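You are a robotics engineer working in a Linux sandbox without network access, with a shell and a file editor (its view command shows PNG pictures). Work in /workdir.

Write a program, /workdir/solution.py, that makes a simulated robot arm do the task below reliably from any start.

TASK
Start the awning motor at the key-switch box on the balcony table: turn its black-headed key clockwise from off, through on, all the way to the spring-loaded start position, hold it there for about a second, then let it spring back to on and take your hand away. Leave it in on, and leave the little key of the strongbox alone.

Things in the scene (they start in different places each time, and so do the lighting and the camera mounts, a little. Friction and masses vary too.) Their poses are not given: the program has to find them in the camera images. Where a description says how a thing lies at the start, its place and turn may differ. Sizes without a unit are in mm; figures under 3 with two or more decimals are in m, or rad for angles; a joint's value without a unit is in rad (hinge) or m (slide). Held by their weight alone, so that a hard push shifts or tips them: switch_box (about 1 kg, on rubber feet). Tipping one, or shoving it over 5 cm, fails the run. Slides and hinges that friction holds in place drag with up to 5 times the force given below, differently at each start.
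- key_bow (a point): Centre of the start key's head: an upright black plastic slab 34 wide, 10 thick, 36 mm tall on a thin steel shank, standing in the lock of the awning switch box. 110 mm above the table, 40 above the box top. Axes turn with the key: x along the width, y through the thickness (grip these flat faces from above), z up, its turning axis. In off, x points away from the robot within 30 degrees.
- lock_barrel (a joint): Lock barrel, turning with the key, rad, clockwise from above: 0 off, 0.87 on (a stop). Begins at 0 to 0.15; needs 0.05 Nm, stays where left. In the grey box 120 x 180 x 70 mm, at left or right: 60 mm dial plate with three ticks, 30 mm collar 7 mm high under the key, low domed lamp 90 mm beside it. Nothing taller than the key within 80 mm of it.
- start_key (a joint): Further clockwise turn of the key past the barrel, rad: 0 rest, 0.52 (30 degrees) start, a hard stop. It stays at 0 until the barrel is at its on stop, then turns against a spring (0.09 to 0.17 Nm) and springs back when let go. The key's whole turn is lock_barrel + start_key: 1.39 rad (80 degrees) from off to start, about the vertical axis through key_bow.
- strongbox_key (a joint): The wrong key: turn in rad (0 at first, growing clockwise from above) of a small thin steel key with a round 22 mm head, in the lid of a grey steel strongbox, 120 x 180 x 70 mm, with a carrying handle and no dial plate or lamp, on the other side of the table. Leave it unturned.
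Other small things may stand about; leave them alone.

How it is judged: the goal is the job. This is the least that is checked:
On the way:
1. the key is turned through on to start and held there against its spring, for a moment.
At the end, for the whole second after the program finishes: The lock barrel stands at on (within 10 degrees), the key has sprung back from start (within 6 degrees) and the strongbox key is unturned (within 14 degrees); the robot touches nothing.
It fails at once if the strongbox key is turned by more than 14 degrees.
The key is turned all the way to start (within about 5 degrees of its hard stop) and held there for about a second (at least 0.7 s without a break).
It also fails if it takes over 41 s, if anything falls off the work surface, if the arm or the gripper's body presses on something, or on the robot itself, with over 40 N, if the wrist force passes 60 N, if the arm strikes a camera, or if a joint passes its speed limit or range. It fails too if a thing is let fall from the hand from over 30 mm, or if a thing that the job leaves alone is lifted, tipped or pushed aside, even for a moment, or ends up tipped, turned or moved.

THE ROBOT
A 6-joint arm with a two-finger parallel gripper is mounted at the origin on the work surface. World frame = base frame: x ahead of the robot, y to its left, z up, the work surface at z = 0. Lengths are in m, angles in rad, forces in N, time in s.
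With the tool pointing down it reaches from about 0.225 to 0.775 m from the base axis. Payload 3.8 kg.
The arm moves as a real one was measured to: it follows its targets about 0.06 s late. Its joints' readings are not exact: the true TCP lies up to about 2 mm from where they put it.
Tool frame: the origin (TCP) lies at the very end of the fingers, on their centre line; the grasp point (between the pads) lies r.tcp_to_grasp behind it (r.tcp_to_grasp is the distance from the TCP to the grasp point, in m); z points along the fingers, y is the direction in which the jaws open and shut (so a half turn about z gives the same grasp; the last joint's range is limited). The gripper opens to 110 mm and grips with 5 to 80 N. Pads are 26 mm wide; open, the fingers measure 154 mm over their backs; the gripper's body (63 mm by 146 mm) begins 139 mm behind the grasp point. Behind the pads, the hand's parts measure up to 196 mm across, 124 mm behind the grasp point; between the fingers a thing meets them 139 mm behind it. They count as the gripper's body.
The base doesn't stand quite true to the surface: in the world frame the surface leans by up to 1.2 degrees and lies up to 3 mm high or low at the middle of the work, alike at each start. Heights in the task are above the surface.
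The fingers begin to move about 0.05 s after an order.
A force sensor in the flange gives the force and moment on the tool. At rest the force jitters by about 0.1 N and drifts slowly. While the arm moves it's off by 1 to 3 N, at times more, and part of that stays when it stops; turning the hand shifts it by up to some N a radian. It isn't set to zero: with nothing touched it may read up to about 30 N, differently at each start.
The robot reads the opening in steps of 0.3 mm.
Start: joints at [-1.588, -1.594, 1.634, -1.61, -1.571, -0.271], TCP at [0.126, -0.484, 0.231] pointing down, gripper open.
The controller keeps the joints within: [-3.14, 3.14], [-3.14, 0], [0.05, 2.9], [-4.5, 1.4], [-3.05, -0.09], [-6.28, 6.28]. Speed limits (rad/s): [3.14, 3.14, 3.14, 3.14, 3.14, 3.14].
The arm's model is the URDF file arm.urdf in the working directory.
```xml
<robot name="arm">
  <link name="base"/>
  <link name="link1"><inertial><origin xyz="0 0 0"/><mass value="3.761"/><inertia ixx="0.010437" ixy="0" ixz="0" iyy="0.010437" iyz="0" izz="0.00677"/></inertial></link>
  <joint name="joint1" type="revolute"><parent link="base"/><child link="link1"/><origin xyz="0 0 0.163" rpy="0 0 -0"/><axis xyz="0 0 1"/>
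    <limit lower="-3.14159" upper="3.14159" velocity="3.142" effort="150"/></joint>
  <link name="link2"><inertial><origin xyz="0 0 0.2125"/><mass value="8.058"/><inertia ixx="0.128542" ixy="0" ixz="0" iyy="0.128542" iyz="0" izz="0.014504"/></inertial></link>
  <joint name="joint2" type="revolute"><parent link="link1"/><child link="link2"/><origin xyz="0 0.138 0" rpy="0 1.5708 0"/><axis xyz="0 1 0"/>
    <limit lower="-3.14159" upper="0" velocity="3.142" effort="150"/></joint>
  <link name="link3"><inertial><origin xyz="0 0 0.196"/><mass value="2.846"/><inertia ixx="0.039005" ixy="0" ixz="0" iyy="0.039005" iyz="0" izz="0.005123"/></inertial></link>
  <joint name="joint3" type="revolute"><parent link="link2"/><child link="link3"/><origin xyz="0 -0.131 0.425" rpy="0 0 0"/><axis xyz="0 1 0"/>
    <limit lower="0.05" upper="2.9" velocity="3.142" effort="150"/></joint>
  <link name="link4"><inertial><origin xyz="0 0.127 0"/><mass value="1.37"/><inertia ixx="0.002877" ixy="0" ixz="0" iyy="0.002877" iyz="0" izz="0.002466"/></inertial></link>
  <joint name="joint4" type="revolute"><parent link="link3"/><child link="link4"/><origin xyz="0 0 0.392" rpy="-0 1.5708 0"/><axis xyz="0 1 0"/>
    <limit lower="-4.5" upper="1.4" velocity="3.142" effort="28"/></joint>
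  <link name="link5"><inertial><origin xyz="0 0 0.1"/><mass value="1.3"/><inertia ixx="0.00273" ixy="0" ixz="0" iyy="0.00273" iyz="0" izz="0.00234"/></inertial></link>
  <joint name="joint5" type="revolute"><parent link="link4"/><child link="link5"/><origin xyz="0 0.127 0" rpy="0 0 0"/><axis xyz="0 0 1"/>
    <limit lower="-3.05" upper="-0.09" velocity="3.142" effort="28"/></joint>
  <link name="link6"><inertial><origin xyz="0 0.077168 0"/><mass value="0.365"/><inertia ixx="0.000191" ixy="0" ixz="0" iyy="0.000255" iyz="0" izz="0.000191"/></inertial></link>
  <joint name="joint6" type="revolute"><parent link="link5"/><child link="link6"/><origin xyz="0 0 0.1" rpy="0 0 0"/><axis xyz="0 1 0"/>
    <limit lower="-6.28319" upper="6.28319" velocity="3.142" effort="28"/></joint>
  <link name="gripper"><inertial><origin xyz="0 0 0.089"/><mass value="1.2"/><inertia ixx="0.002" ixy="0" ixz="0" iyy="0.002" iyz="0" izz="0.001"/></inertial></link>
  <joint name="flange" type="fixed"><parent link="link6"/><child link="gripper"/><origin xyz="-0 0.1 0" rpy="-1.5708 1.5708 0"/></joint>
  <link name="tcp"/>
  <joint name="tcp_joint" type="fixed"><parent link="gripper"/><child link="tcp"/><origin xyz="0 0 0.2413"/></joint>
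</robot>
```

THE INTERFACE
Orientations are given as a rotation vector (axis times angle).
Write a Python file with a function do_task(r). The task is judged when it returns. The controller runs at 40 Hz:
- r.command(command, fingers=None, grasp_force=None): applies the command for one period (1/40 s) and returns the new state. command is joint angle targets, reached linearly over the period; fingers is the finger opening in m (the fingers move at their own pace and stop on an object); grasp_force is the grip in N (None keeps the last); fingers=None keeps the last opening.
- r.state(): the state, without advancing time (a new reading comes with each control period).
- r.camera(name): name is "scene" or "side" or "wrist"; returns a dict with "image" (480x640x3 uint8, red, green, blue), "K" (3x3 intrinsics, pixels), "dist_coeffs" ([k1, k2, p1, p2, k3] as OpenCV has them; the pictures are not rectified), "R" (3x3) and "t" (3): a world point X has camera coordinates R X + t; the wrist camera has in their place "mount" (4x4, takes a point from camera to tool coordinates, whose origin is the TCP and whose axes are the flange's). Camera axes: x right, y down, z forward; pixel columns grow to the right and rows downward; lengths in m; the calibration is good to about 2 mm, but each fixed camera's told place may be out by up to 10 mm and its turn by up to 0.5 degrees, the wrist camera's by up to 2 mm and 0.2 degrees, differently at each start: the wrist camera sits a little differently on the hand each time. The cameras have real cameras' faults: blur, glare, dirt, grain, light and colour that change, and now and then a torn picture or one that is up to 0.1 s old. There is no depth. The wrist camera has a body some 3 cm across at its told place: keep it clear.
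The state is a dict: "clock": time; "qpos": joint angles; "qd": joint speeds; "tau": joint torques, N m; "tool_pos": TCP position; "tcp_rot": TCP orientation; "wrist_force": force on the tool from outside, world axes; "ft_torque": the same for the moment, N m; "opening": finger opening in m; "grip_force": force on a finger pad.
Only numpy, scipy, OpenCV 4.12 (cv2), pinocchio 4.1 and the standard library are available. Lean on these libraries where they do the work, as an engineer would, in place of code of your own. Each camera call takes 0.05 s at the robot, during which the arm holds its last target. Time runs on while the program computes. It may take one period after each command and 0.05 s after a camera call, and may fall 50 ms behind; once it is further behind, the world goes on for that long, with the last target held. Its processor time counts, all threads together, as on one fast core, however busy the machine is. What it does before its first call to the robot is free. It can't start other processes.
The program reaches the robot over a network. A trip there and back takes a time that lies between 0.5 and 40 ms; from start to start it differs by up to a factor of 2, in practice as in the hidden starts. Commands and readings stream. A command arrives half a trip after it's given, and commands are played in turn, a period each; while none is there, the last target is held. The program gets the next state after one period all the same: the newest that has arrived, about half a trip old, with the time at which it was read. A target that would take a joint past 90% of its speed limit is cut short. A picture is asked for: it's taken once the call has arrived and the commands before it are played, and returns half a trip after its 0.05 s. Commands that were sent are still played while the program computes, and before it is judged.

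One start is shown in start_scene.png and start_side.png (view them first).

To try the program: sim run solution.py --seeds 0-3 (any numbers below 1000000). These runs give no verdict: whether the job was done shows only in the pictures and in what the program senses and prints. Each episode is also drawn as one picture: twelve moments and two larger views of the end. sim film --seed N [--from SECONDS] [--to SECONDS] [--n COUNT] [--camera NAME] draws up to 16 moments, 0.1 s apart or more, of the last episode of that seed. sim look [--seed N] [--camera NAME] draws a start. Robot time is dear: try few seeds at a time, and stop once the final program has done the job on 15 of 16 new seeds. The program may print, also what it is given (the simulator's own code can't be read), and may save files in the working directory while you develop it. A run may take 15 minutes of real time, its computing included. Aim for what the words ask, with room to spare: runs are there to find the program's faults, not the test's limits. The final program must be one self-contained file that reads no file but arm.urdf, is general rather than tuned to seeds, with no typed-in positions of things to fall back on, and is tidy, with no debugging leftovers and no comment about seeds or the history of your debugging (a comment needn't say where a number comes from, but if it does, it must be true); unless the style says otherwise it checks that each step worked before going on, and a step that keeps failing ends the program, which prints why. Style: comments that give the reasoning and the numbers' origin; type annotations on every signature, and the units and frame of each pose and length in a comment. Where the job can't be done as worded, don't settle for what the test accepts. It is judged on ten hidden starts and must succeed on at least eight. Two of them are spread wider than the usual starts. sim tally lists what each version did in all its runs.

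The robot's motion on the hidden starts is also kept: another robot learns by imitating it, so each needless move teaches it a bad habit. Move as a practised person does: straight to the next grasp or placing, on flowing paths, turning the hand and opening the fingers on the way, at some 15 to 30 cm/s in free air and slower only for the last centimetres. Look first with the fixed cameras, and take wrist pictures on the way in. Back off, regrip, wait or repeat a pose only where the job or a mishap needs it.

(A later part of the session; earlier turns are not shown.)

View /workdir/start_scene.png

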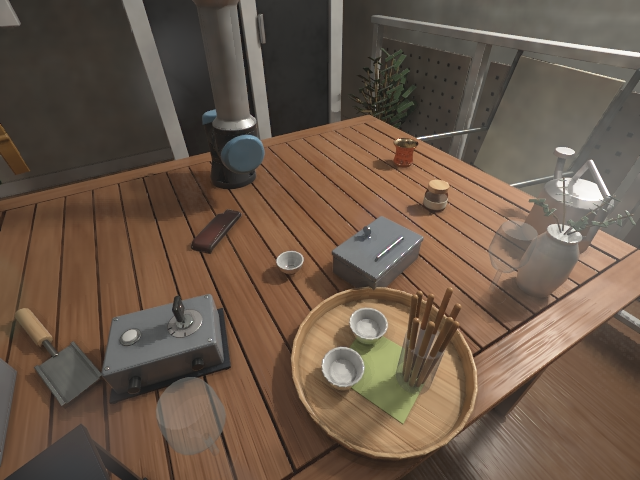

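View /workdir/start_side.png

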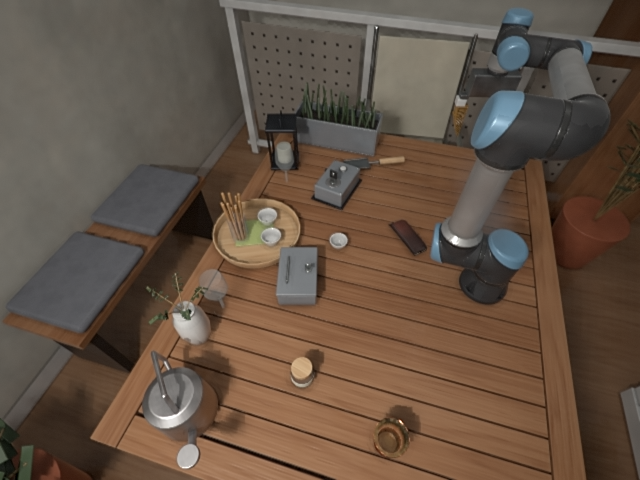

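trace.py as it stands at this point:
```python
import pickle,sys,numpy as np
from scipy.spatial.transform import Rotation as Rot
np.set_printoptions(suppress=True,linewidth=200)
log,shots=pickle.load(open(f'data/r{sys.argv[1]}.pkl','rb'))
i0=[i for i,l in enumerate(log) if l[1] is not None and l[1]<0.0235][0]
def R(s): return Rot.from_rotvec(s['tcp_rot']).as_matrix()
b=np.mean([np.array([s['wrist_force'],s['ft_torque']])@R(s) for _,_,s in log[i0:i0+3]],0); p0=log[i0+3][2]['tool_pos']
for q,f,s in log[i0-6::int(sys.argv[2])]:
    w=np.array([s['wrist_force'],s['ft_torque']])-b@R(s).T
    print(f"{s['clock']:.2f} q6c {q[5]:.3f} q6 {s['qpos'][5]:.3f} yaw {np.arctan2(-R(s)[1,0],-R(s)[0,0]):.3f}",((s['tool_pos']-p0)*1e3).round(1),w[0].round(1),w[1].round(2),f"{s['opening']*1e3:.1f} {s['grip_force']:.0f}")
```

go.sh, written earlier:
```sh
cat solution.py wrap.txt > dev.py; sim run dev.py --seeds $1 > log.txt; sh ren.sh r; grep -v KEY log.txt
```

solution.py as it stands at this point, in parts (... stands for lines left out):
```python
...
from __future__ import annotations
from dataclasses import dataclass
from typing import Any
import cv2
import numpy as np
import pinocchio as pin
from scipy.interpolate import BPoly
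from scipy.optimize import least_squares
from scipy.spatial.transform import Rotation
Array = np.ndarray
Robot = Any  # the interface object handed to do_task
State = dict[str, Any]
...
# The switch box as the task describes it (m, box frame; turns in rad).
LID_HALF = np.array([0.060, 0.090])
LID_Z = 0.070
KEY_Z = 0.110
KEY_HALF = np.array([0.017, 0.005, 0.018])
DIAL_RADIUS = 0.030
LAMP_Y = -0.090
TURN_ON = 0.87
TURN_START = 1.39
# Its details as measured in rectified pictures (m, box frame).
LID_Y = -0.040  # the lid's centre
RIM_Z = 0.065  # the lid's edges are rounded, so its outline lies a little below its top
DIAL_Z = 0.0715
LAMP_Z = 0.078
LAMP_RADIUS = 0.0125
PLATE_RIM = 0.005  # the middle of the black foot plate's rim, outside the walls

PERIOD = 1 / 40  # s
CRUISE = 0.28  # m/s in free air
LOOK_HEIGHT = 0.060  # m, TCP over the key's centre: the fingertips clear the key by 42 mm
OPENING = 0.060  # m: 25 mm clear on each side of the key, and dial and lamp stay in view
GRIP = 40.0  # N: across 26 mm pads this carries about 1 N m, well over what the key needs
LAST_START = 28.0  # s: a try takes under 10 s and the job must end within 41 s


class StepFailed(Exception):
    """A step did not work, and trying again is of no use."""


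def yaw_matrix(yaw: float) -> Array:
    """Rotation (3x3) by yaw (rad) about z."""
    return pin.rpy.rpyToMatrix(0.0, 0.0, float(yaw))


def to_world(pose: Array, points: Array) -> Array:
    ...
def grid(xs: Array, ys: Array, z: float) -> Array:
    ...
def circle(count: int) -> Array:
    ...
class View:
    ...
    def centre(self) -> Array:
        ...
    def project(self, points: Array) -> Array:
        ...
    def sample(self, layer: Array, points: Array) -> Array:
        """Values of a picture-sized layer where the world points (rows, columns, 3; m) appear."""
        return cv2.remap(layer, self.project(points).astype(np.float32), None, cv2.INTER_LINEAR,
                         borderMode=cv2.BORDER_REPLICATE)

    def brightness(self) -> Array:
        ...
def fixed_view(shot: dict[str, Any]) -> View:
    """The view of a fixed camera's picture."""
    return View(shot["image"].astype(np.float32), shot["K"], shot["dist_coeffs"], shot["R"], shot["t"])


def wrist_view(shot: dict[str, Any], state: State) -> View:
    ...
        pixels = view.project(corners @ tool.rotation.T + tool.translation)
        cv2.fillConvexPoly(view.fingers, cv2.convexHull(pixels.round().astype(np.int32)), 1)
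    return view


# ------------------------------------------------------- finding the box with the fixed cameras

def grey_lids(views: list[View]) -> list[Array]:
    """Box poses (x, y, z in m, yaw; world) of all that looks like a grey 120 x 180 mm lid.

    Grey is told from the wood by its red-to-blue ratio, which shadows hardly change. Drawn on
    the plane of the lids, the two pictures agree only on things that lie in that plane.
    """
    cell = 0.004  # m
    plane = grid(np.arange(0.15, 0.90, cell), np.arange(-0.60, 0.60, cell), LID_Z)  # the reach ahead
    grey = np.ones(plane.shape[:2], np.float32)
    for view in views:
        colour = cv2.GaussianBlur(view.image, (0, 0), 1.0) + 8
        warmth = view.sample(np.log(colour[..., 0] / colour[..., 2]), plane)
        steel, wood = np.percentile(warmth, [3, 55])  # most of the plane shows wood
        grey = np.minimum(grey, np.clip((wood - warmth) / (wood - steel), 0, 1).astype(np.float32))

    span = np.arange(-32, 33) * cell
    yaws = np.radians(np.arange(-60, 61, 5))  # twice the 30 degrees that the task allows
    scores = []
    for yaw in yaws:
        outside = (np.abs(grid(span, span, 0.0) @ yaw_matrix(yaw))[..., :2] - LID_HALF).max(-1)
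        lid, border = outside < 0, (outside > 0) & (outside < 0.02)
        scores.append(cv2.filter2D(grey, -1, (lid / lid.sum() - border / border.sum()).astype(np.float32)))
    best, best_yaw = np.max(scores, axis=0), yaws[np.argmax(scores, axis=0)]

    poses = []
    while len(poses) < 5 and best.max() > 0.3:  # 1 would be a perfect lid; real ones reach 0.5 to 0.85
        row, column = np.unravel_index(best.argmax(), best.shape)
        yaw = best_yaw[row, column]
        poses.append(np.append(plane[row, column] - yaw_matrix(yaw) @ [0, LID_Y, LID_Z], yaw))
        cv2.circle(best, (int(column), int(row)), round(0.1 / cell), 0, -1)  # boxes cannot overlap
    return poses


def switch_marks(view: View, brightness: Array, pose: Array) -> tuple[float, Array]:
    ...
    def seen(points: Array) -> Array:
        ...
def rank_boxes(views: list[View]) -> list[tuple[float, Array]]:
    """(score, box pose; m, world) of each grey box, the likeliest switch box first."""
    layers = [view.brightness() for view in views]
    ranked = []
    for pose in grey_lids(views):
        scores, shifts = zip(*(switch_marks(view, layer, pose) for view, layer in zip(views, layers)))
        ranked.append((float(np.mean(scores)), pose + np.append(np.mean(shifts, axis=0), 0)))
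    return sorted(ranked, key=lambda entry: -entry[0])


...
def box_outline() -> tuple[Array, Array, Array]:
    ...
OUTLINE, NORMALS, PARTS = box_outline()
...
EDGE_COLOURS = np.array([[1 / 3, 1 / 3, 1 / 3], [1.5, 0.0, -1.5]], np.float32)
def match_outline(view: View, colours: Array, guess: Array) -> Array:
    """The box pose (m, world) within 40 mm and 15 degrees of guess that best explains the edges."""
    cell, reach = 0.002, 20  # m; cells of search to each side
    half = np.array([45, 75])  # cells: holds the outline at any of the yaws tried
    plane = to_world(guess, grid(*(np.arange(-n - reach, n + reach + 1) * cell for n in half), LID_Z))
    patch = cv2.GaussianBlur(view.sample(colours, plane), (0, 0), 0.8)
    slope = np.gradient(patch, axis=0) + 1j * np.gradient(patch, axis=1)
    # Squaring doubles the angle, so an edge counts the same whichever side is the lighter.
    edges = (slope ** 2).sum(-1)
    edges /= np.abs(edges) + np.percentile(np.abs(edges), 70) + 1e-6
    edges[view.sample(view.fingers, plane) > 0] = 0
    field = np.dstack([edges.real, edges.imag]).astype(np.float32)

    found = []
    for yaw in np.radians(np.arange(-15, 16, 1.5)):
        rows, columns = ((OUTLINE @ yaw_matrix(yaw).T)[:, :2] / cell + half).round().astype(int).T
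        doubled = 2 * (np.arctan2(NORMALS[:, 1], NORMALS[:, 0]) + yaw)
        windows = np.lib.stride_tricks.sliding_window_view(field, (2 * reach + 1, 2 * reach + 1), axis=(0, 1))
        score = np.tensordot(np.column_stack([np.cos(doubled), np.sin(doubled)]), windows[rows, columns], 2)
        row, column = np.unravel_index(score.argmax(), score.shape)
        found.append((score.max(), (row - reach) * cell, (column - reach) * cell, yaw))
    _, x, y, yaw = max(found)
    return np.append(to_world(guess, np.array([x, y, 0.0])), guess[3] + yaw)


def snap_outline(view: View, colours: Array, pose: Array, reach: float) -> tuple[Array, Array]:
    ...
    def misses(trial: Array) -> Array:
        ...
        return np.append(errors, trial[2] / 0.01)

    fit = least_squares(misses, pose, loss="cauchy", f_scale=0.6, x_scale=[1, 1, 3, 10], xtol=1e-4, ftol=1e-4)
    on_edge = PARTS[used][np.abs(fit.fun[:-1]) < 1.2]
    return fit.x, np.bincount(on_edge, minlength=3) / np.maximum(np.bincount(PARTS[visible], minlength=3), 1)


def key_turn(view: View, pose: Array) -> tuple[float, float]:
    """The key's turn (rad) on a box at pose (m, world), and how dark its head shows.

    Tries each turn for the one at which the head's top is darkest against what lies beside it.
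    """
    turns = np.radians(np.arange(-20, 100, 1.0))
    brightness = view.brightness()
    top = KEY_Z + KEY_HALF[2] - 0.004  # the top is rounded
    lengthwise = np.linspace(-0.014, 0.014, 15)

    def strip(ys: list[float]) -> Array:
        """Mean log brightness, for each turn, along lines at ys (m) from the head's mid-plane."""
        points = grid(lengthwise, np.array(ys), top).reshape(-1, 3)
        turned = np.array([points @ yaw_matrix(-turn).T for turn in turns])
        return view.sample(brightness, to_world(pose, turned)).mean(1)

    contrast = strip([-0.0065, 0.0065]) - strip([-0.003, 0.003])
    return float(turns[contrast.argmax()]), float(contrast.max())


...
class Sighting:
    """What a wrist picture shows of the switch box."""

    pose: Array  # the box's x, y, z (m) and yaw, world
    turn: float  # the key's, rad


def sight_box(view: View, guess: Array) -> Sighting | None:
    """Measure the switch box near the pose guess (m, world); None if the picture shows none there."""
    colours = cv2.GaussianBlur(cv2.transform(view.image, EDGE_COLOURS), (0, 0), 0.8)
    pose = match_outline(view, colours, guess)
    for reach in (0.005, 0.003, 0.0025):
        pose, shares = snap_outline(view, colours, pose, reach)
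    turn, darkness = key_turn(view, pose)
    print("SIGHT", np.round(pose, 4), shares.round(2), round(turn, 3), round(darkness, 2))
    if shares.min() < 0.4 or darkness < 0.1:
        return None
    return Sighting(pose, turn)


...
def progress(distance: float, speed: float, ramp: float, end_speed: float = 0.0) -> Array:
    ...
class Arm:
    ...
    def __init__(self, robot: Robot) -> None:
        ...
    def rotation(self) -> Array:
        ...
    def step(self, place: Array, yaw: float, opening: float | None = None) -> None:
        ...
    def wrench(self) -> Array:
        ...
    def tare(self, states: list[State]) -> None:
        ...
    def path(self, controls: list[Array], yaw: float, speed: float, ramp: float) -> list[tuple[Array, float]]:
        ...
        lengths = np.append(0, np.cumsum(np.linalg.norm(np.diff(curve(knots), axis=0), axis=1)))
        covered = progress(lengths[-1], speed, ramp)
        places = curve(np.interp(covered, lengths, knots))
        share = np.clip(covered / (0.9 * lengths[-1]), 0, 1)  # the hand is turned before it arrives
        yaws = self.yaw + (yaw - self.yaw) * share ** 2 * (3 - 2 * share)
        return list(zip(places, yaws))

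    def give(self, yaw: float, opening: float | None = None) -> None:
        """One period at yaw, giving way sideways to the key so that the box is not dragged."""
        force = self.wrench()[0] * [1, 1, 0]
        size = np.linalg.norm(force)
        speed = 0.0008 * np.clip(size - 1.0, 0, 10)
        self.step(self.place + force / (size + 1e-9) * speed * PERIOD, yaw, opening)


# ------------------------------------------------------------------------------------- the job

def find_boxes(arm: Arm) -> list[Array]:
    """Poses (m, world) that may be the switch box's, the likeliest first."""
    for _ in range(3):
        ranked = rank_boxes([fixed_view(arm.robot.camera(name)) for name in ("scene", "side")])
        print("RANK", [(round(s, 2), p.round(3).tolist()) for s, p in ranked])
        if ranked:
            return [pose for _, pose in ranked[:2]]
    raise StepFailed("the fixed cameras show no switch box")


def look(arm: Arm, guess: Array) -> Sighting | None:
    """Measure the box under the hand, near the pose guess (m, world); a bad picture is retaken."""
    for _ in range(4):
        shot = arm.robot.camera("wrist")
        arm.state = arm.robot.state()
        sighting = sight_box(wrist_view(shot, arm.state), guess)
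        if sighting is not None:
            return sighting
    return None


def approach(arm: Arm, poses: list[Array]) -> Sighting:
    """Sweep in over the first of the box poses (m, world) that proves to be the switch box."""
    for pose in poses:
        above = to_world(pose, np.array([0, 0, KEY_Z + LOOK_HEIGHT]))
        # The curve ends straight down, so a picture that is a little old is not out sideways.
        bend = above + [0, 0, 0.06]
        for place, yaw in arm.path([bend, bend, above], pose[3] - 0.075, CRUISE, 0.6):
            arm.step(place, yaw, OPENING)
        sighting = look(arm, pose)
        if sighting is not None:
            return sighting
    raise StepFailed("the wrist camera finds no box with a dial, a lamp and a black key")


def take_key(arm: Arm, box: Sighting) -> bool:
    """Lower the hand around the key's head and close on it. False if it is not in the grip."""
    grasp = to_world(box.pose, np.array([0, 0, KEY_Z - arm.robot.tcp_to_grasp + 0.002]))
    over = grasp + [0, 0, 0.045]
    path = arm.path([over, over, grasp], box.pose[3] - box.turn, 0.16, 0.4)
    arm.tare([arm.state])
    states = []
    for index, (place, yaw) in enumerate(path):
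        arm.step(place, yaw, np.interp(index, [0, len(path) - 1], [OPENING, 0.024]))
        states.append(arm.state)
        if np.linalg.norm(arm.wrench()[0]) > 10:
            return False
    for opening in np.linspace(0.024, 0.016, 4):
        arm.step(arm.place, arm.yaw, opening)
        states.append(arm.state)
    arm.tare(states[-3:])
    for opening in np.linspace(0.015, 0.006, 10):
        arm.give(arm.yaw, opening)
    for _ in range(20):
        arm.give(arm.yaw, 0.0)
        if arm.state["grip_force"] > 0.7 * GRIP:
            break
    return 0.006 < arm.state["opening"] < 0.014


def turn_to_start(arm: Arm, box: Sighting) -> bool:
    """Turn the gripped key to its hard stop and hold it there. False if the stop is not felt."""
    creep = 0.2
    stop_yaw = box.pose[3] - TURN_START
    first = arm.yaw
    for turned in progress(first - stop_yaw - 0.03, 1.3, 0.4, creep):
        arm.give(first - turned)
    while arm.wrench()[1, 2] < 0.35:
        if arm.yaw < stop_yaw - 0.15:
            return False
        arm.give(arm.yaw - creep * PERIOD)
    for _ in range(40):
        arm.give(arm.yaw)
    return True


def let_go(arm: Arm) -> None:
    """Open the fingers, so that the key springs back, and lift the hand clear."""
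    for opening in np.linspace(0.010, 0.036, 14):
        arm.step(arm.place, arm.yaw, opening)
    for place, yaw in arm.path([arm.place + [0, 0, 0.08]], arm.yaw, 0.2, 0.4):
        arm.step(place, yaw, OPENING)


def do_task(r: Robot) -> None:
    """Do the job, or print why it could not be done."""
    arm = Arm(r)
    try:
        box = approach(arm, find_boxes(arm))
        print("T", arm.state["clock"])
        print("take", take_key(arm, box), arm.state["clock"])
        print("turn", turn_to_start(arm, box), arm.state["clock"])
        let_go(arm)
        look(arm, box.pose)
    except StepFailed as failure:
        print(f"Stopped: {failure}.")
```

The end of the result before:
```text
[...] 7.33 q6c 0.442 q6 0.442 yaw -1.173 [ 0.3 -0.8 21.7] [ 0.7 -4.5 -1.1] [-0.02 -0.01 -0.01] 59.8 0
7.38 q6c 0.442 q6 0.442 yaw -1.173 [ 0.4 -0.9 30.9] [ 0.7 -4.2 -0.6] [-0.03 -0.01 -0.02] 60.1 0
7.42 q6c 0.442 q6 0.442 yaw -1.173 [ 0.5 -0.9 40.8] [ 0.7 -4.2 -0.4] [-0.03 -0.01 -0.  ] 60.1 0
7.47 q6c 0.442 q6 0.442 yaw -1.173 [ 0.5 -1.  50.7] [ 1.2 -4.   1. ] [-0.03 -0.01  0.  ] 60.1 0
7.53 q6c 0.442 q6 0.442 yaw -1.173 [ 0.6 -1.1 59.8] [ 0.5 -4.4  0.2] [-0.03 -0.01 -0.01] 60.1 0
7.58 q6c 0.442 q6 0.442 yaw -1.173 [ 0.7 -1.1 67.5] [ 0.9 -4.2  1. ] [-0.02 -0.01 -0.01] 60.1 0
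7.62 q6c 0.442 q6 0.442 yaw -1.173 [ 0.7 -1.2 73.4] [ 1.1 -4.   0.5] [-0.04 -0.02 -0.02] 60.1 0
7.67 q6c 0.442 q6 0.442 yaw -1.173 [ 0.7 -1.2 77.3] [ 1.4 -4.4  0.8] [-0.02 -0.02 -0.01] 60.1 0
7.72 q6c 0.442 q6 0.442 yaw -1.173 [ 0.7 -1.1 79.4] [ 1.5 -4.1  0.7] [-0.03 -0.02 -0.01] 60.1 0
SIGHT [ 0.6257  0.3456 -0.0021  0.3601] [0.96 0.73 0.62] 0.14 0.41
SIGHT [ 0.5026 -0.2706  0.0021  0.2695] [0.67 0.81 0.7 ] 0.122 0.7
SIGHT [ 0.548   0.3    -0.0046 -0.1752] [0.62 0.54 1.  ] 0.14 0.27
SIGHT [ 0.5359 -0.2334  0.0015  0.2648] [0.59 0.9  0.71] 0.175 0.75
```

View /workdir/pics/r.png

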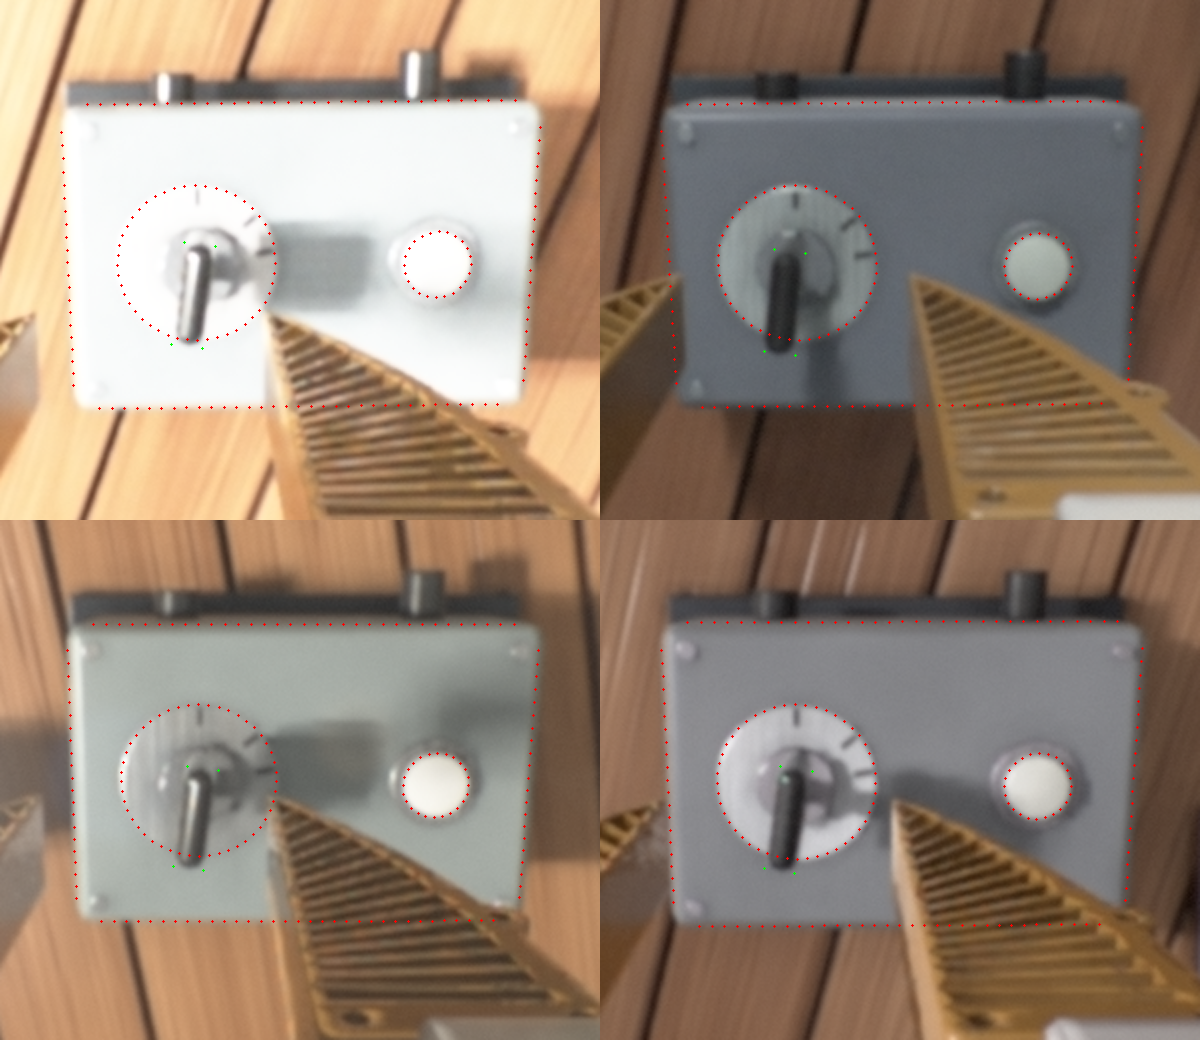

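```bash
cd /workdir; python3 - <<'E'
s=open('solution.py').read()
def rep(a,b):
    global s
    assert s.count(a)==1,a
    s=s.replace(a,b)
def between(a,b,new):
    global s
    i=s.index(a); j=s.index(b,i) if b else len(s)
    s=s[:i]+new+s[j:]

between('PERIOD = 1 / 40','\n\nclass StepFailed','''PERIOD = 1 / 40  # s
FLANGE_TO_TCP = 0.2413  # m, from the URDF
CRUISE = 0.28  # m/s in free air
LOOK_HEIGHT = 0.060  # m, TCP over the key's centre: the fingertips clear the key by 42 mm
OPENING = 0.060  # m: 25 mm clear on each side of the key, and dial and lamp stay in view
GRIP = 40.0  # N: across 26 mm pads this carries about 1 N m, well over what the key needs
STOP_TORQUE = 0.26  # N m: the spring's 0.17 at most, and room for the sensor's error
JAM_TORQUE = 0.55  # N m: twice the stiffest barrel's 0.25, and a little more
LAST_TRY = 30.0  # s: a try takes under 8 s and the job must end within 41 s
''')
rep('''def grey_lids(views: list[View]) -> list[Array]:
    """Box poses (x, y, z in m, yaw; world) of all that looks like a grey 120 x 180 mm lid.
''','''def grey_lids(views: list[View]) -> list[tuple[float, Array]]:
    """(score up to 1, box pose; m, world) of all within reach that looks like a grey box's lid.
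''')
rep('''    poses = []
    while len(poses) < 5 and best.max() > 0.3:  # 1 would be a perfect lid; real ones reach 0.5 to 0.85''','''    radius = np.hypot(plane[..., 0], plane[..., 1])
    best[(radius < 0.225) | (radius > 0.82)] = 0  # the arm's reach, and the key is 40 mm off centre

    lids = []
    while len(lids) < 4 and best.max() > 0.3:  # real lids were seen to score 0.5 to 0.85''')
rep('''        poses.append(np.append(plane[row, column] - yaw_matrix(yaw) @ [0, LID_Y, LID_Z], yaw))
''','''        origin = plane[row, column] - yaw_matrix(yaw) @ [0, LID_Y, LID_Z]
        lids.append((float(best[row, column]), np.append(origin, yaw)))
''')
rep("    return poses\n","    return lids\n")
rep("for pose in grey_lids(views):","for lid_score, pose in grey_lids(views):")
rep("ranked.append((float(np.mean(scores)),","ranked.append((lid_score + float(np.mean(scores)),")
rep('''    found = []
    for yaw in np.radians(np.arange(-15, 16, 1.5)):''','''    windows = np.lib.stride_tricks.sliding_window_view(field, (2 * reach + 1, 2 * reach + 1), axis=(0, 1))

    found = []
    for yaw in np.radians(np.arange(-15, 16, 1.5)):''')
rep('''astype(np.float32)

    windows''','''astype(np.float32)
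    windows''')
rep('''        windows = np.lib.stride_tricks.sliding_window_view(field, (2 * reach + 1, 2 * reach + 1), axis=(0, 1))
        score''','''        score''')
rep("def key_turn(view: View, pose: Array)","def key_turn(view: View, pose: Array, most: float)")
rep("Tries each turn for the one at which the head's top is darkest against what lies beside it.","Of the turns up to most (rad), it is the one at which the head's top is darkest against what\n    lies beside it.")
rep("turns = np.radians(np.arange(-20, 100, 1.0))","turns = np.arange(0.0, most + 0.005, 0.015)")
rep('''def sight_box(view: View, guess: Array) -> Sighting | None:
    """Measure the switch box near the pose guess (m, world); None if the picture shows none there."""''','''def sight_box(view: View, guess: Array, most_turn: float) -> Sighting | None:
    """Measure the switch box near the pose guess (m, world), its key turned by up to most_turn (rad).

    None if the picture does not show the switch box there.
    """''')
rep("key_turn(view, pose)","key_turn(view, pose, most_turn)")
rep("    if shares.min() < 0.4 or darkness < 0.1:","    # Glare can wash out the dial or the lamp, so the two are judged together.\n    if shares[0] < 0.4 or shares[1:].mean() < 0.4 or darkness < 0.05:")
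rep("TURN_ON = 0.87","TURN_AT_FIRST = 0.15  # at most\nTURN_ON = 0.87")
between('    def give(self','\n\n# ------------------------------------------------------------------------------------- the job','''    def give(self, yaw: float, opening: float | None = None) -> None:
        """One period at yaw, giving way sideways to the key so that the box is not dragged.

        Camera and arm leave the hand a millimetre or two off the key's axis. The side force is
        taken from the moment at the flange, because the force reading itself shifts by some N
        as the hand turns. The contact takes a few N per mm and the loop lags about 0.1 s, so
        1.2 mm/s per N is quick and still stable; 0.3 N is left for the sensor's drift.
        """
        moment = self.wrench()[1]
        force = np.array([-moment[1], moment[0], 0.0]) / (FLANGE_TO_TCP - self.robot.tcp_to_grasp)
        size = np.linalg.norm(force)
        speed = 0.0012 * np.clip(size - 0.3, 0, 10)
        self.step(self.place + force / (size + 1e-9) * speed * PERIOD, yaw, opening)
''')
between('def find_boxes',None,'''def find_boxes(arm: Arm) -> list[Array]:
    """Poses (m, world) of the two boxes, the likelier switch box first."""
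    best: list[tuple[float, Array]] = []
    for _ in range(3):
        ranked = rank_boxes([fixed_view(arm.robot.camera(name)) for name in ("scene", "side")])
        print("RANK", [(round(s, 2), p.round(3).tolist()) for s, p in ranked])
        if ranked and (not best or ranked[0][0] > best[0][0]):
            best = ranked
        if best and best[0][0] > 1.9:  # the switch box was seen to score over 2, the strongbox under 1.7
            break
    if not best:
        raise StepFailed("the fixed cameras show no grey box within reach")
    return [pose for _, pose in best[:2]]


def look(arm: Arm, guess: Array, most_turn: float) -> Sighting | None:
    """Measure the box under the hand as sight_box does; a bad picture is taken again."""
    for _ in range(4):
        shot = arm.robot.camera("wrist")
        arm.state = arm.robot.state()
        sighting = sight_box(wrist_view(shot, arm.state), guess, most_turn)
        if sighting is not None:
            return sighting
    return None


def approach(arm: Arm, poses: list[Array]) -> Sighting:
    """Sweep in over the first of the box poses (m, world) that proves to be the switch box."""
    for pose in poses:
        above = to_world(pose, np.array([0, 0, KEY_Z + LOOK_HEIGHT]))
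        # The curve ends straight down, so a picture that is a little old is not out sideways.
        bend = above + [0, 0, 0.06]
        for place, yaw in arm.path([bend, bend, above], pose[3] - TURN_AT_FIRST / 2, CRUISE, 0.6):
            arm.step(place, yaw, OPENING)
        sighting = look(arm, pose, TURN_AT_FIRST)
        if sighting is not None:
            return sighting
    raise StepFailed("the wrist camera finds no box with a dial, a lamp and a black key")


def take_key(arm: Arm, box: Sighting) -> str | None:
    """Lower the hand around the key's head and close on it. Returns what went wrong, if anything."""
    # With the pads 2 mm above the head's centre, the fingertips stay 16 mm over the collar.
    grasp = to_world(box.pose, np.array([0, 0, KEY_Z + 0.002 - arm.robot.tcp_to_grasp]))
    over = grasp + [0, 0, 0.045]  # in line with the key before the fingertips pass its top
    path = arm.path([over, over, grasp], box.pose[3] - min(box.turn, TURN_ON), 0.16, 0.4)
    arm.tare([arm.state])
    for (place, yaw), opening in zip(path, np.linspace(OPENING, 0.022, len(path))):
        arm.step(place, yaw, opening)
        if np.linalg.norm(arm.wrench()[0]) > 12:  # N; motion alone gives a few
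            return "the fingers met something on the way down"

    # The fingers lag their orders, so during these periods they are still clear of the key.
    states = []
    for opening in (0.020, 0.018, 0.016, 0.015):
        arm.step(arm.place, arm.yaw, opening)
        states.append(arm.state)
    arm.tare(states)
    # Closing slowly lets the hand centre itself when one pad touches first.
    for opening in np.linspace(0.014, 0.006, 10):
        arm.give(arm.yaw, opening)
    for _ in range(20):
        arm.give(arm.yaw, 0.0)
        if arm.state["grip_force"] > 0.7 * GRIP:
            break
    # The head is 10 mm thick, and reads as about 8 mm under this grip.
    if arm.state["grip_force"] < 0.5 * GRIP or not 0.005 < arm.state["opening"] < 0.014:
        return f"the fingers closed to {arm.state['opening'] * 1000:.1f} mm, not on the key's head"
    return None


def turn_to_start(arm: Arm, box: Sighting) -> str | None:
    """Turn the gripped key to its hard stop and hold it. Returns what went wrong, if anything.

    The box's yaw says where the stop is. The hand turns briskly up to there and creeps on until
    it feels it; the key resists a clockwise turn with a moment about world +z.
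    """
    creep = 0.15  # rad/s: the arm's lag then adds only about 0.15 N m at the stop
    first_yaw, stop_yaw = arm.yaw, box.pose[3] - TURN_START
    for turned in progress(first_yaw - stop_yaw - 0.005, 1.3, 0.4, creep):
        arm.give(first_yaw - turned)
        if arm.wrench()[1, 2] > JAM_TORQUE:
            if arm.yaw > stop_yaw + 0.06:
                return "the key jammed short of start"
            break
    while arm.wrench()[1, 2] < STOP_TORQUE:
        if arm.yaw < stop_yaw - 0.15:
            return "no stop was felt at start"
        arm.give(arm.yaw - creep * PERIOD)
    for _ in range(round(0.9 / PERIOD)):  # with the fingers' delay in opening, a second in all
        arm.give(arm.yaw)
        if arm.wrench()[1, 2] < 0.1:  # less than the spring alone gives near start
            return "the key slipped while it was held at start"
    return None


def let_go(arm: Arm) -> None:
    """Open the fingers, so that the key springs back, and lift the hand clear."""
    # The key follows the opening pads back instead of snapping. At on, 30 degrees askew, its
    # head spans 26 mm between them, so by 36 mm it is free.
    for opening in np.arange(arm.state["opening"] + 0.002, 0.037, 0.002):
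        arm.step(arm.place, arm.yaw, opening)
    for place, yaw in arm.path([arm.place + [0, 0, 0.08]], arm.yaw, 0.2, 0.4):
        arm.step(place, yaw, OPENING)


def start_motor(arm: Arm) -> None:
    """Do the whole job, trying again from above the key if a step did not work."""
    box = approach(arm, find_boxes(arm))
    for _ in range(3):
        trouble = take_key(arm, box) or turn_to_start(arm, box)
        let_go(arm)
        seen = look(arm, box.pose, TURN_START)
        if seen is None:
            raise StepFailed(trouble or "the key was held at start, but no picture shows where it stands now")
        box = seen
        if trouble is None and abs(box.turn - TURN_ON) > 0.12:  # rad; the reading is good to about 0.05
            trouble = f"the key came to rest at {box.turn:.2f} rad, not at on"
        if trouble is None:
            return
        print(f"Mishap: {trouble}.")
        if arm.state["clock"] > LAST_TRY:
            break
    raise StepFailed(trouble)


def do_task(r: Robot) -> None:
    """Do the job, or print why it could not be done."""
    try:
        start_motor(Arm(r))
    except StepFailed as failure:
        print(f"Stopped: {failure}.")
    else:
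        print("Done: the key was held at start and stands at on.")
''')
open('solution.py','w').write(s)
E
cat > summ.py <<'E'
import pickle,sys,numpy as np,io,contextlib,solution as S
from scipy.spatial.transform import Rotation as Rot
np.set_printoptions(suppress=True,linewidth=200)
def R(s): return Rot.from_rotvec(s['tcp_rot']).as_matrix()
for sd in range(int(sys.argv[1]),int(sys.argv[2])+1):
    log,shots=pickle.load(open(f'data/r{sd}.pkl','rb'))
    i0=[i for i,l in enumerate(log) if l[1] is not None and l[1]<0.0205][0]
    b=np.mean([np.array([s['wrist_force'],s['ft_torque']])@R(s) for _,_,s in log[i0:i0+4]],0)
    st=[l[2] for l in log[i0:]]
    W=np.array([np.array([s['wrist_force'],s['ft_torque']])-b@R(s).T for s in st]); t=np.array([s['clock'] for s in st])
    yaw=np.unwrap([np.arctan2(-R(s)[1,0],-R(s)[0,0]) for s in st]); g=np.array([s['grip_force'] for s in st])>30
    with contextlib.redirect_stdout(io.StringIO()):
        gs=S.rank_boxes([S.fixed_view(c) for n,c,_ in shots[:2]])[0][1]
        ws=[(c,s) for n,c,s in shots if n=='wrist']
        a=S.sight_box(S.wrist_view(*ws[0]),gs,.15) or S.sight_box(S.wrist_view(*ws[1]),gs,.15); z=S.sight_box(S.wrist_view(*ws[-1]),a.pose,1.39)
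    turn=a.pose[3]-yaw; tz=W[:,1,2]; side=np.hypot(W[:,1,0],W[:,1,1])/.222
    P=np.array([s['tool_pos'] for s in st]); on=g&(tz>.24)&(turn>1.35)
    print(sd,f"barrel {np.median(tz[g&(turn>.3)&(turn<.8)]):.2f} spring {np.median(tz[g&(turn>1.25)&(turn<1.37)]):.2f} peak {tz.max():.2f} hold {np.median(tz[on]):.2f} {np.ptp(t[on]):.2f}s at {turn.max():.3f} side pk {side.max():.1f} turn {side[g][6:].max():.1f} give {np.linalg.norm(P[g][:,:2]-P[3,:2],axis=1).max()*1e3:.1f} coarse {((gs-a.pose)*1e3).round()} dbox {((z.pose-a.pose)*1e3).round(1)} key {a.turn:.2f}->{z.turn:.2f} nshots {len(shots)} T {t[-1]:.1f}")
E
sh go.sh 2-7; python3 summ.py 2 7; python3 trace.py 2 2 | head -60
```

```text
seed 2: ran (10.64 s, 0.15 s of it while the program computed)
  peaks (forces smoothed over 0.04 s; joint_speed as a share of its limit): {'wrist_N': 2.54, 'joint_speed': 0.41}
  printed:
    RANK [(2.9, [0.557, 0.304, 0.0, -0.175]), (1.28, [0.63, -0.175, 0.0, -0.349]), (0.64, [0.544, -0.543, 0.0, 0.0])]
    SIGHT [ 0.548   0.3002 -0.0049 -0.1745] [0.65 0.6  1.  ] 0.12 0.3
    SIGHT [ 0.5497  0.3013 -0.0046 -0.1751] [0.76 0.74 1.  ] 0.87 0.59
    Done: the key was held at start and stands at on.
seed 3: ran (9.1 s, 0.14 s of it while the program computed)
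  peaks (forces smoothed over 0.04 s; joint_speed as a share of its limit): {'wrist_N': 2.56, 'joint_speed': 0.41}
  printed:
    RANK [(3.12, [0.54, -0.237, 0.0, 0.262]), (1.38, [0.546, 0.254, 0.0, 0.0]), (0.66, [0.59, -0.537, 0.0, -0.611])]
    SIGHT [ 0.5362 -0.2334  0.002   0.2614] [0.8  0.94 0.75] 0.135 0.76
    SIGHT [ 0.5366 -0.2332  0.0011  0.257 ] [0.77 0.92 0.88] 0.885 0.72
    Done: the key was held at start and stands at on.
seed 4: ran (10.36 s, 0.14 s of it while the program computed)
  peaks (forces smoothed over 0.04 s; joint_speed as a share of its limit): {'wrist_N': 2.4, 'joint_speed': 0.41}
  printed:
    RANK [(3.05, [0.411, 0.268, 0.0, 0.524]), (1.53, [0.528, -0.105, 0.0, -0.175])]
    SIGHT [ 0.4156  0.2641 -0.0062  0.5201] [0.96 0.78 1.  ] 0.06 0.73
    SIGHT [ 0.4159  0.2648 -0.0086  0.5209] [0.82 0.62 0.42] 0.885 0.55
    Done: the key was held at start and stands at on.
seed 5: ran (11.84 s, 0.14 s of it while the program computed)
  peaks (forces smoothed over 0.04 s; joint_speed as a share of its limit): {'wrist_N': 3.61, 'joint_speed': 0.41}
  printed:
    RANK [(3.03, [0.446, -0.098, 0.0, 0.0]), (1.64, [0.591, 0.339, 0.0, -0.436])]
    SIGHT [ 0.4474 -0.0982 -0.0014 -0.0371] [0.86 0.58 0.96] 0.06 0.8
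    SIGHT [ 0.446  -0.099  -0.002  -0.0353] [0.7  0.89 1.  ] 0.84 0.43
    Mishap: the key jammed short of start.
    SIGHT [ 0.4454 -0.0993 -0.0016 -0.0366] [0.66 0.85 1.  ] 0.885 0.42
    Done: the key was held at start and stands at on.
seed 6: ran (10.62 s, 0.13 s of it while the program computed)
  peaks (forces smoothed over 0.04 s; joint_speed as a share of its limit): {'wrist_N': 2.39, 'joint_speed': 0.4}
  printed:
    RANK [(2.37, [0.493, 0.294, 0.0, 0.0]), (1.44, [0.729, -0.181, 0.0, -0.262])]
    SIGHT [ 0.4899  0.2918 -0.0032  0.0174] [0.52 0.78 1.  ] 0.15 0.66
    SIGHT [ 0.4902  0.2929 -0.0058  0.001 ] [0.89 0.87 0.42] 0.87 0.59
    Done: the key was held at start and stands at on.
seed 7: ran (9.02 s, 0.12 s of it while the program computed)
  peaks (forces smoothed over 0.04 s; joint_speed as a share of its limit): {'wrist_N': 2.9, 'joint_speed': 0.41}
  printed:
    RANK [(3.07, [0.437, -0.172, 0.0, 0.0]), (1.16, [0.554, 0.369, 0.0, 0.436])]
    SIGHT [ 0.4399 -0.1759  0.0012 -0.0412] [0.84 0.85 0.92] 0.045 0.45
    SIGHT [ 0.441  -0.1753 -0.0006 -0.0426] [0.76 0.9  0.88] 0.87 0.68
    Done: the key was held at start and stands at on.
seed 2 drawn, picture: /workdir/pics/film_36_2.png
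seed 3 drawn, picture: /workdir/pics/film_36_3.png
seed 4 drawn, picture: /workdir/pics/film_36_4.png
seed 5 drawn, picture: /workdir/pics/film_36_5.png
seed 6 drawn, picture: /workdir/pics/film_36_6.png
seed 7 drawn, picture: /workdir/pics/film_36_7.png
6 run
2 barrel 0.09 spring 0.11 peak 0.41 hold 0.40 0.98s at 1.426 side pk 4.2 turn 2.7 give 2.7 coarse [ 9.  4.  5. -0.] dbox [ 1.7  1.1  0.3 -0.6] key 0.12->0.87 nshots 4 T 9.3
3 barrel 0.16 spring 0.14 peak 0.40 hold 0.39 0.97s at 1.426 side pk 5.2 turn 0.9 give 0.7 coarse [ 3. -4. -2.  0.] dbox [ 0.4  0.1 -0.9 -4.3] key 0.14->0.89 nshots 4 T 7.7
4 barrel 0.16 spring 0.15 peak 0.39 hold 0.37 0.95s at 1.430 side pk 4.5 turn 0.7 give 0.7 coarse [-5.  4.  6.  4.] dbox [ 0.3  0.7 -2.5  0.8] key 0.06->0.89 nshots 4 T 9.0
5 barrel 0.34 spring 0.76 peak 0.79 hold 0.78 1.00s at 1.383 side pk 6.0 turn 3.7 give 1.8 coarse [-1.  0.  1. 37.] dbox [-2.  -1.2 -0.1 -0.2] key 0.06->0.89 nshots 5 T 10.5
6 barrel 0.12 spring -0.04 peak 0.28 hold 0.26 0.98s at 1.449 side pk 3.0 turn 1.7 give 1.6 coarse [  3.   2.   3. -17.] dbox [  0.3   1.1  -2.6 -16.4] key 0.15->0.87 nshots 4 T 9.2
7 barrel 0.21 spring 0.26 peak 0.36 hold 0.35 1.25s at 1.423 side pk 5.7 turn 1.7 give 0.8 coarse [-3.  4. -1. 41.] dbox [ 1.1  0.6 -1.7 -1.4] key 0.04->0.87 nshots 4 T 7.6
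5.02 q6c 0.579 q6 0.579 yaw -0.294 [-0.  -0.  10.1] [-0.2  0.7 -0.9] [-0.01  0.01  0.  ] 33.7 0
5.07 q6c 0.579 q6 0.579 yaw -0.294 [-0.1 -0.   5.5] [-0.2 -0.1 -0.7] [ 0. -0. -0.] 31.7 0
5.12 q6c 0.579 q6 0.579 yaw -0.295 [-0.1 -0.   2.4] [-0.  -0.3 -0.6] [-0.01  0.    0.01] 29.3 0
5.17 q6c 0.579 q6 0.579 yaw -0.295 [-0.1 -0.   0.7] [ 0.1 -0.1 -0.2] [-0.    0.   -0.01] 27.2 0
5.22 q6c 0.579 q6 0.579 yaw -0.295 [-0.  -0.   0.1] [-0.4  0.   0.2] [0. 0. 0.] 25.2 0
5.27 q6c 0.579 q6 0.579 yaw -0.295 [0. 0. 0.] [ 0.2 -0.1  0.6] [ 0.01 -0.01  0.01] 23.1 0
5.32 q6c 0.579 q6 0.579 yaw -0.295 [0.1 0.  0.1] [0.3 0.3 0.6] [0. 0. 0.] 19.8 0
5.37 q6c 0.579 q6 0.579 yaw -0.295 [0.1 0.  0.1] [-0.2  0.2  0.7] [0.01 0.   0.01] 16.6 0
5.42 q6c 0.579 q6 0.579 yaw -0.295 [0.1 0.  0.2] [-0.4  0.2  0.9] [ 0. -0. -0.] 14.2 0
5.47 q6c 0.579 q6 0.579 yaw -0.295 [0.1 0.  0.2] [-0.1  0.2  1. ] [-0.   -0.    0.01] 12.4 0
5.52 q6c 0.579 q6 0.579 yaw -0.295 [0.1 0.1 0.2] [0.1 1.3 1.1] [ 0.39 -0.13 -0.01] 10.7 1
5.57 q6c 0.580 q6 0.579 yaw -0.294 [0.2 0.2 0.2] [0.8 1.9 0.1] [ 0.47 -0.26 -0.02] 8.9 23
5.62 q6c 0.580 q6 0.580 yaw -0.294 [0.2 0.3 0.2] [0.3 1.4 0.8] [ 0.31 -0.13 -0.03] 8.3 40
5.67 q6c 0.583 q6 0.580 yaw -0.295 [0.2 0.4 0.2] [-0.1  0.9  0.9] [ 0.17  0.04 -0.03] 8.3 40
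5.72 q6c 0.592 q6 0.582 yaw -0.296 [0.2 0.4 0.2] [-0.2  0.7  1.3] [0.07 0.1  0.  ] 8.3 40
5.77 q6c 0.612 q6 0.589 yaw -0.303 [0.2 0.4 0.2] [-0.   0.2  1.5] [0.02 0.02 0.11] 8.3 40
5.82 q6c 0.645 q6 0.605 yaw -0.320 [0.2 0.4 0.2] [0.2 0.9 0.7] [ 0.1  -0.01  0.11] 8.3 40
5.87 q6c 0.690 q6 0.633 yaw -0.347 [0.2 0.4 0.2] [0.2 0.3 0.6] [ 0.19 -0.06  0.11] 8.3 40
5.92 q6c 0.745 q6 0.673 yaw -0.387 [0.2 0.5 0.2] [0.3 1.2 0.4] [ 0.3  -0.13  0.11] 8.3 40
5.97 q6c 0.808 q6 0.724 yaw -0.438 [0.2 0.6 0.2] [0.6 1.8 0.2] [ 0.4 -0.2  0.1] 8.3 40
6.02 q6c 0.873 q6 0.783 yaw -0.497 [0.3 0.6 0.2] [ 1.2  1.7 -0.3] [ 0.45 -0.25  0.1 ] 8.3 40
6.07 q6c 0.938 q6 0.846 yaw -0.561 [0.3 0.7 0.2] [1.  1.5 0.4] [ 0.5  -0.31  0.1 ] 8.3 40
6.12 q6c 1.003 q6 0.911 yaw -0.625 [0.4 0.9 0.2] [ 1.4  1.1 -0.1] [ 0.49 -0.34  0.1 ] 8.3 40
6.17 q6c 1.068 q6 0.976 yaw -0.690 [0.5 1.  0.2] [1.8 0.9 0. ] [ 0.47 -0.33  0.09] 8.3 40
6.22 q6c 1.133 q6 1.042 yaw -0.755 [0.6 1.1 0.2] [ 2.3  0.4 -0.1] [ 0.44 -0.34  0.09] 8.0 40
6.27 q6c 1.198 q6 1.107 yaw -0.820 [0.6 1.2 0.2] [ 2.2 -0.8 -0.3] [ 0.4  -0.36  0.09] 8.0 40
6.32 q6c 1.264 q6 1.172 yaw -0.885 [0.7 1.3 0.2] [ 2.3  0.  -0.1] [ 0.39 -0.38  0.07] 8.0 40
6.37 q6c 1.329 q6 1.237 yaw -0.950 [0.8 1.4 0.2] [ 2.2  0.7 -0.3] [ 0.36 -0.41  0.08] 8.0 40
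6.42 q6c 1.394 q6 1.302 yaw -1.015 [0.9 1.4 0.2] [ 2.3 -0.4 -0.6] [ 0.35 -0.44  0.09] 8.0 40
6.47 q6c 1.459 q6 1.367 yaw -1.080 [1.  1.5 0.2] [ 2.4 -0.3 -0.2] [ 0.31 -0.46  0.08] 8.0 40
6.52 q6c 1.524 q6 1.432 yaw -1.145 [1.1 1.6 0.2] [ 2.4 -1.6 -0.4] [ 0.29 -0.49  0.07] 8.0 40
6.57 q6c 1.589 q6 1.497 yaw -1.210 [1.3 1.6 0.2] [ 2.9 -1.2 -0.7] [ 0.24 -0.46  0.08] 8.0 40
6.62 q6c 1.652 q6 1.562 yaw -1.275 [1.4 1.7 0.2] [ 2.2 -2.4 -0.8] [ 0.19 -0.48  0.1 ] 8.0 40
6.67 q6c 1.708 q6 1.626 yaw -1.339 [1.5 1.7 0.2] [ 2.  -2.6 -0.9] [ 0.16 -0.5   0.09] 8.0 40
6.72 q6c 1.755 q6 1.684 yaw -1.397 [1.6 1.7 0.2] [ 3.3 -1.8 -1.2] [ 0.12 -0.49  0.1 ] 8.0 40
6.77 q6c 1.792 q6 1.735 yaw -1.448 [1.7 1.8 0.2] [ 3.2 -2.4 -0.5] [ 0.11 -0.46  0.11] 8.0 40
6.82 q6c 1.817 q6 1.776 yaw -1.489 [1.8 1.8 0.2] [ 2.7 -2.5  0.4] [ 0.06 -0.39  0.11] 8.0 40
6.87 q6c 1.833 q6 1.805 yaw -1.518 [1.9 1.8 0.2] [ 1.8 -2.9  0.7] [ 0.01 -0.3   0.11] 8.0 40
6.92 q6c 1.843 q6 1.825 yaw -1.538 [2.  1.8 0.2] [ 1.4 -3.2  0.5] [-0.02 -0.21  0.11] 8.0 40
6.97 q6c 1.850 q6 1.838 yaw -1.551 [2.  1.8 0.2] [ 1.1 -3.4  0.4] [-0.03 -0.16  0.1 ] 8.0 40
7.02 q6c 1.858 q6 1.847 yaw -1.560 [2.  1.8 0.2] [ 1.1 -3.7  0.8] [-0.06 -0.14  0.11] 8.0 40
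7.07 q6c 1.865 q6 1.854 yaw -1.568 [2.1 1.8 0.2] [ 0.9 -3.7  0.4] [-0.06 -0.13  0.12] 8.0 40
7.12 q6c 1.873 q6 1.862 yaw -1.575 [2.1 1.8 0.2] [ 1.  -3.6  0.5] [-0.08 -0.14  0.12] 8.0 40
7.17 q6c 1.880 q6 1.869 yaw -1.583 [2.1 1.7 0.2] [ 0.9 -3.5  0.5] [-0.07 -0.09  0.2 ] 8.3 40
7.22 q6c 1.888 q6 1.877 yaw -1.590 [2.1 1.7 0.2] [ 0.6 -3.3  0.6] [-0.08 -0.09  0.29] 8.3 40
7.27 q6c 1.888 q6 1.884 yaw -1.597 [2.1 1.8 0.2] [ 0.4 -3.6  0.9] [-0.08 -0.08  0.36] 8.3 40
7.32 q6c 1.887 q6 1.887 yaw -1.600 [2.1 1.8 0.2] [-0.1 -3.7  0.5] [-0.09 -0.08  0.4 ] 8.3 40
7.37 q6c 1.887 q6 1.887 yaw -1.600 [2.1 1.8 0.2] [ 0.3 -3.5  0.7] [-0.09 -0.06  0.41] 8.3 40
7.42 q6c 1.887 q6 1.887 yaw -1.600 [2.1 1.7 0.2] [ 0.6 -3.5  0.4] [-0.07 -0.06  0.4 ] 8.3 40
7.47 q6c 1.887 q6 1.887 yaw -1.600 [2.1 1.7 0.2] [ 0.3 -3.4  0.7] [-0.06 -0.06  0.4 ] 8.3 40
7.52 q6c 1.887 q6 1.887 yaw -1.600 [2.1 1.7 0.2] [ 0.3 -3.5  0.5] [-0.06 -0.04  0.41] 8.3 40
7.57 q6c 1.887 q6 1.887 yaw -1.600 [2.1 1.7 0.2] [ 0.2 -3.3  0.7] [-0.06 -0.03  0.4 ] 8.3 40
7.62 q6c 1.887 q6 1.887 yaw -1.600 [2.1 1.7 0.2] [ 0.4 -3.5  0.5] [-0.06 -0.04  0.41] 8.3 40
7.67 q6c 1.887 q6 1.887 yaw -1.600 [2.1 1.7 0.2] [ 0.3 -3.3  0.7] [-0.06 -0.04  0.4 ] 8.3 40
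7.72 q6c 1.887 q6 1.887 yaw -1.600 [2.1 1.7 0.2] [ 0.5 -3.3  0.4] [-0.06 -0.05  0.41] 8.3 40
7.77 q6c 1.887 q6 1.887 yaw -1.600 [2.1 1.7 0.2] [ 0.4 -3.4  0.5] [-0.06 -0.04  0.41] 8.3 40
7.82 q6c 1.887 q6 1.887 yaw -1.600 [2.1 1.7 0.2] [ 0.5 -3.3  0.7] [-0.06 -0.04  0.41] 8.3 40
7.87 q6c 1.887 q6 1.887 yaw -1.600 [2.1 1.7 0.2] [ 0.2 -3.2  0.6] [-0.07 -0.04  0.41] 8.3 40
7.92 q6c 1.887 q6 1.887 yaw -1.600 [2.1 1.7 0.2] [ 0.1 -3.5  0.7] [-0.05 -0.02  0.41] 8.3 40
7.97 q6c 1.887 q6 1.887 yaw -1.600 [2.1 1.7 0.2] [ 0.5 -3.4  0.7] [-0.06 -0.04  0.41] 8.3 40
```

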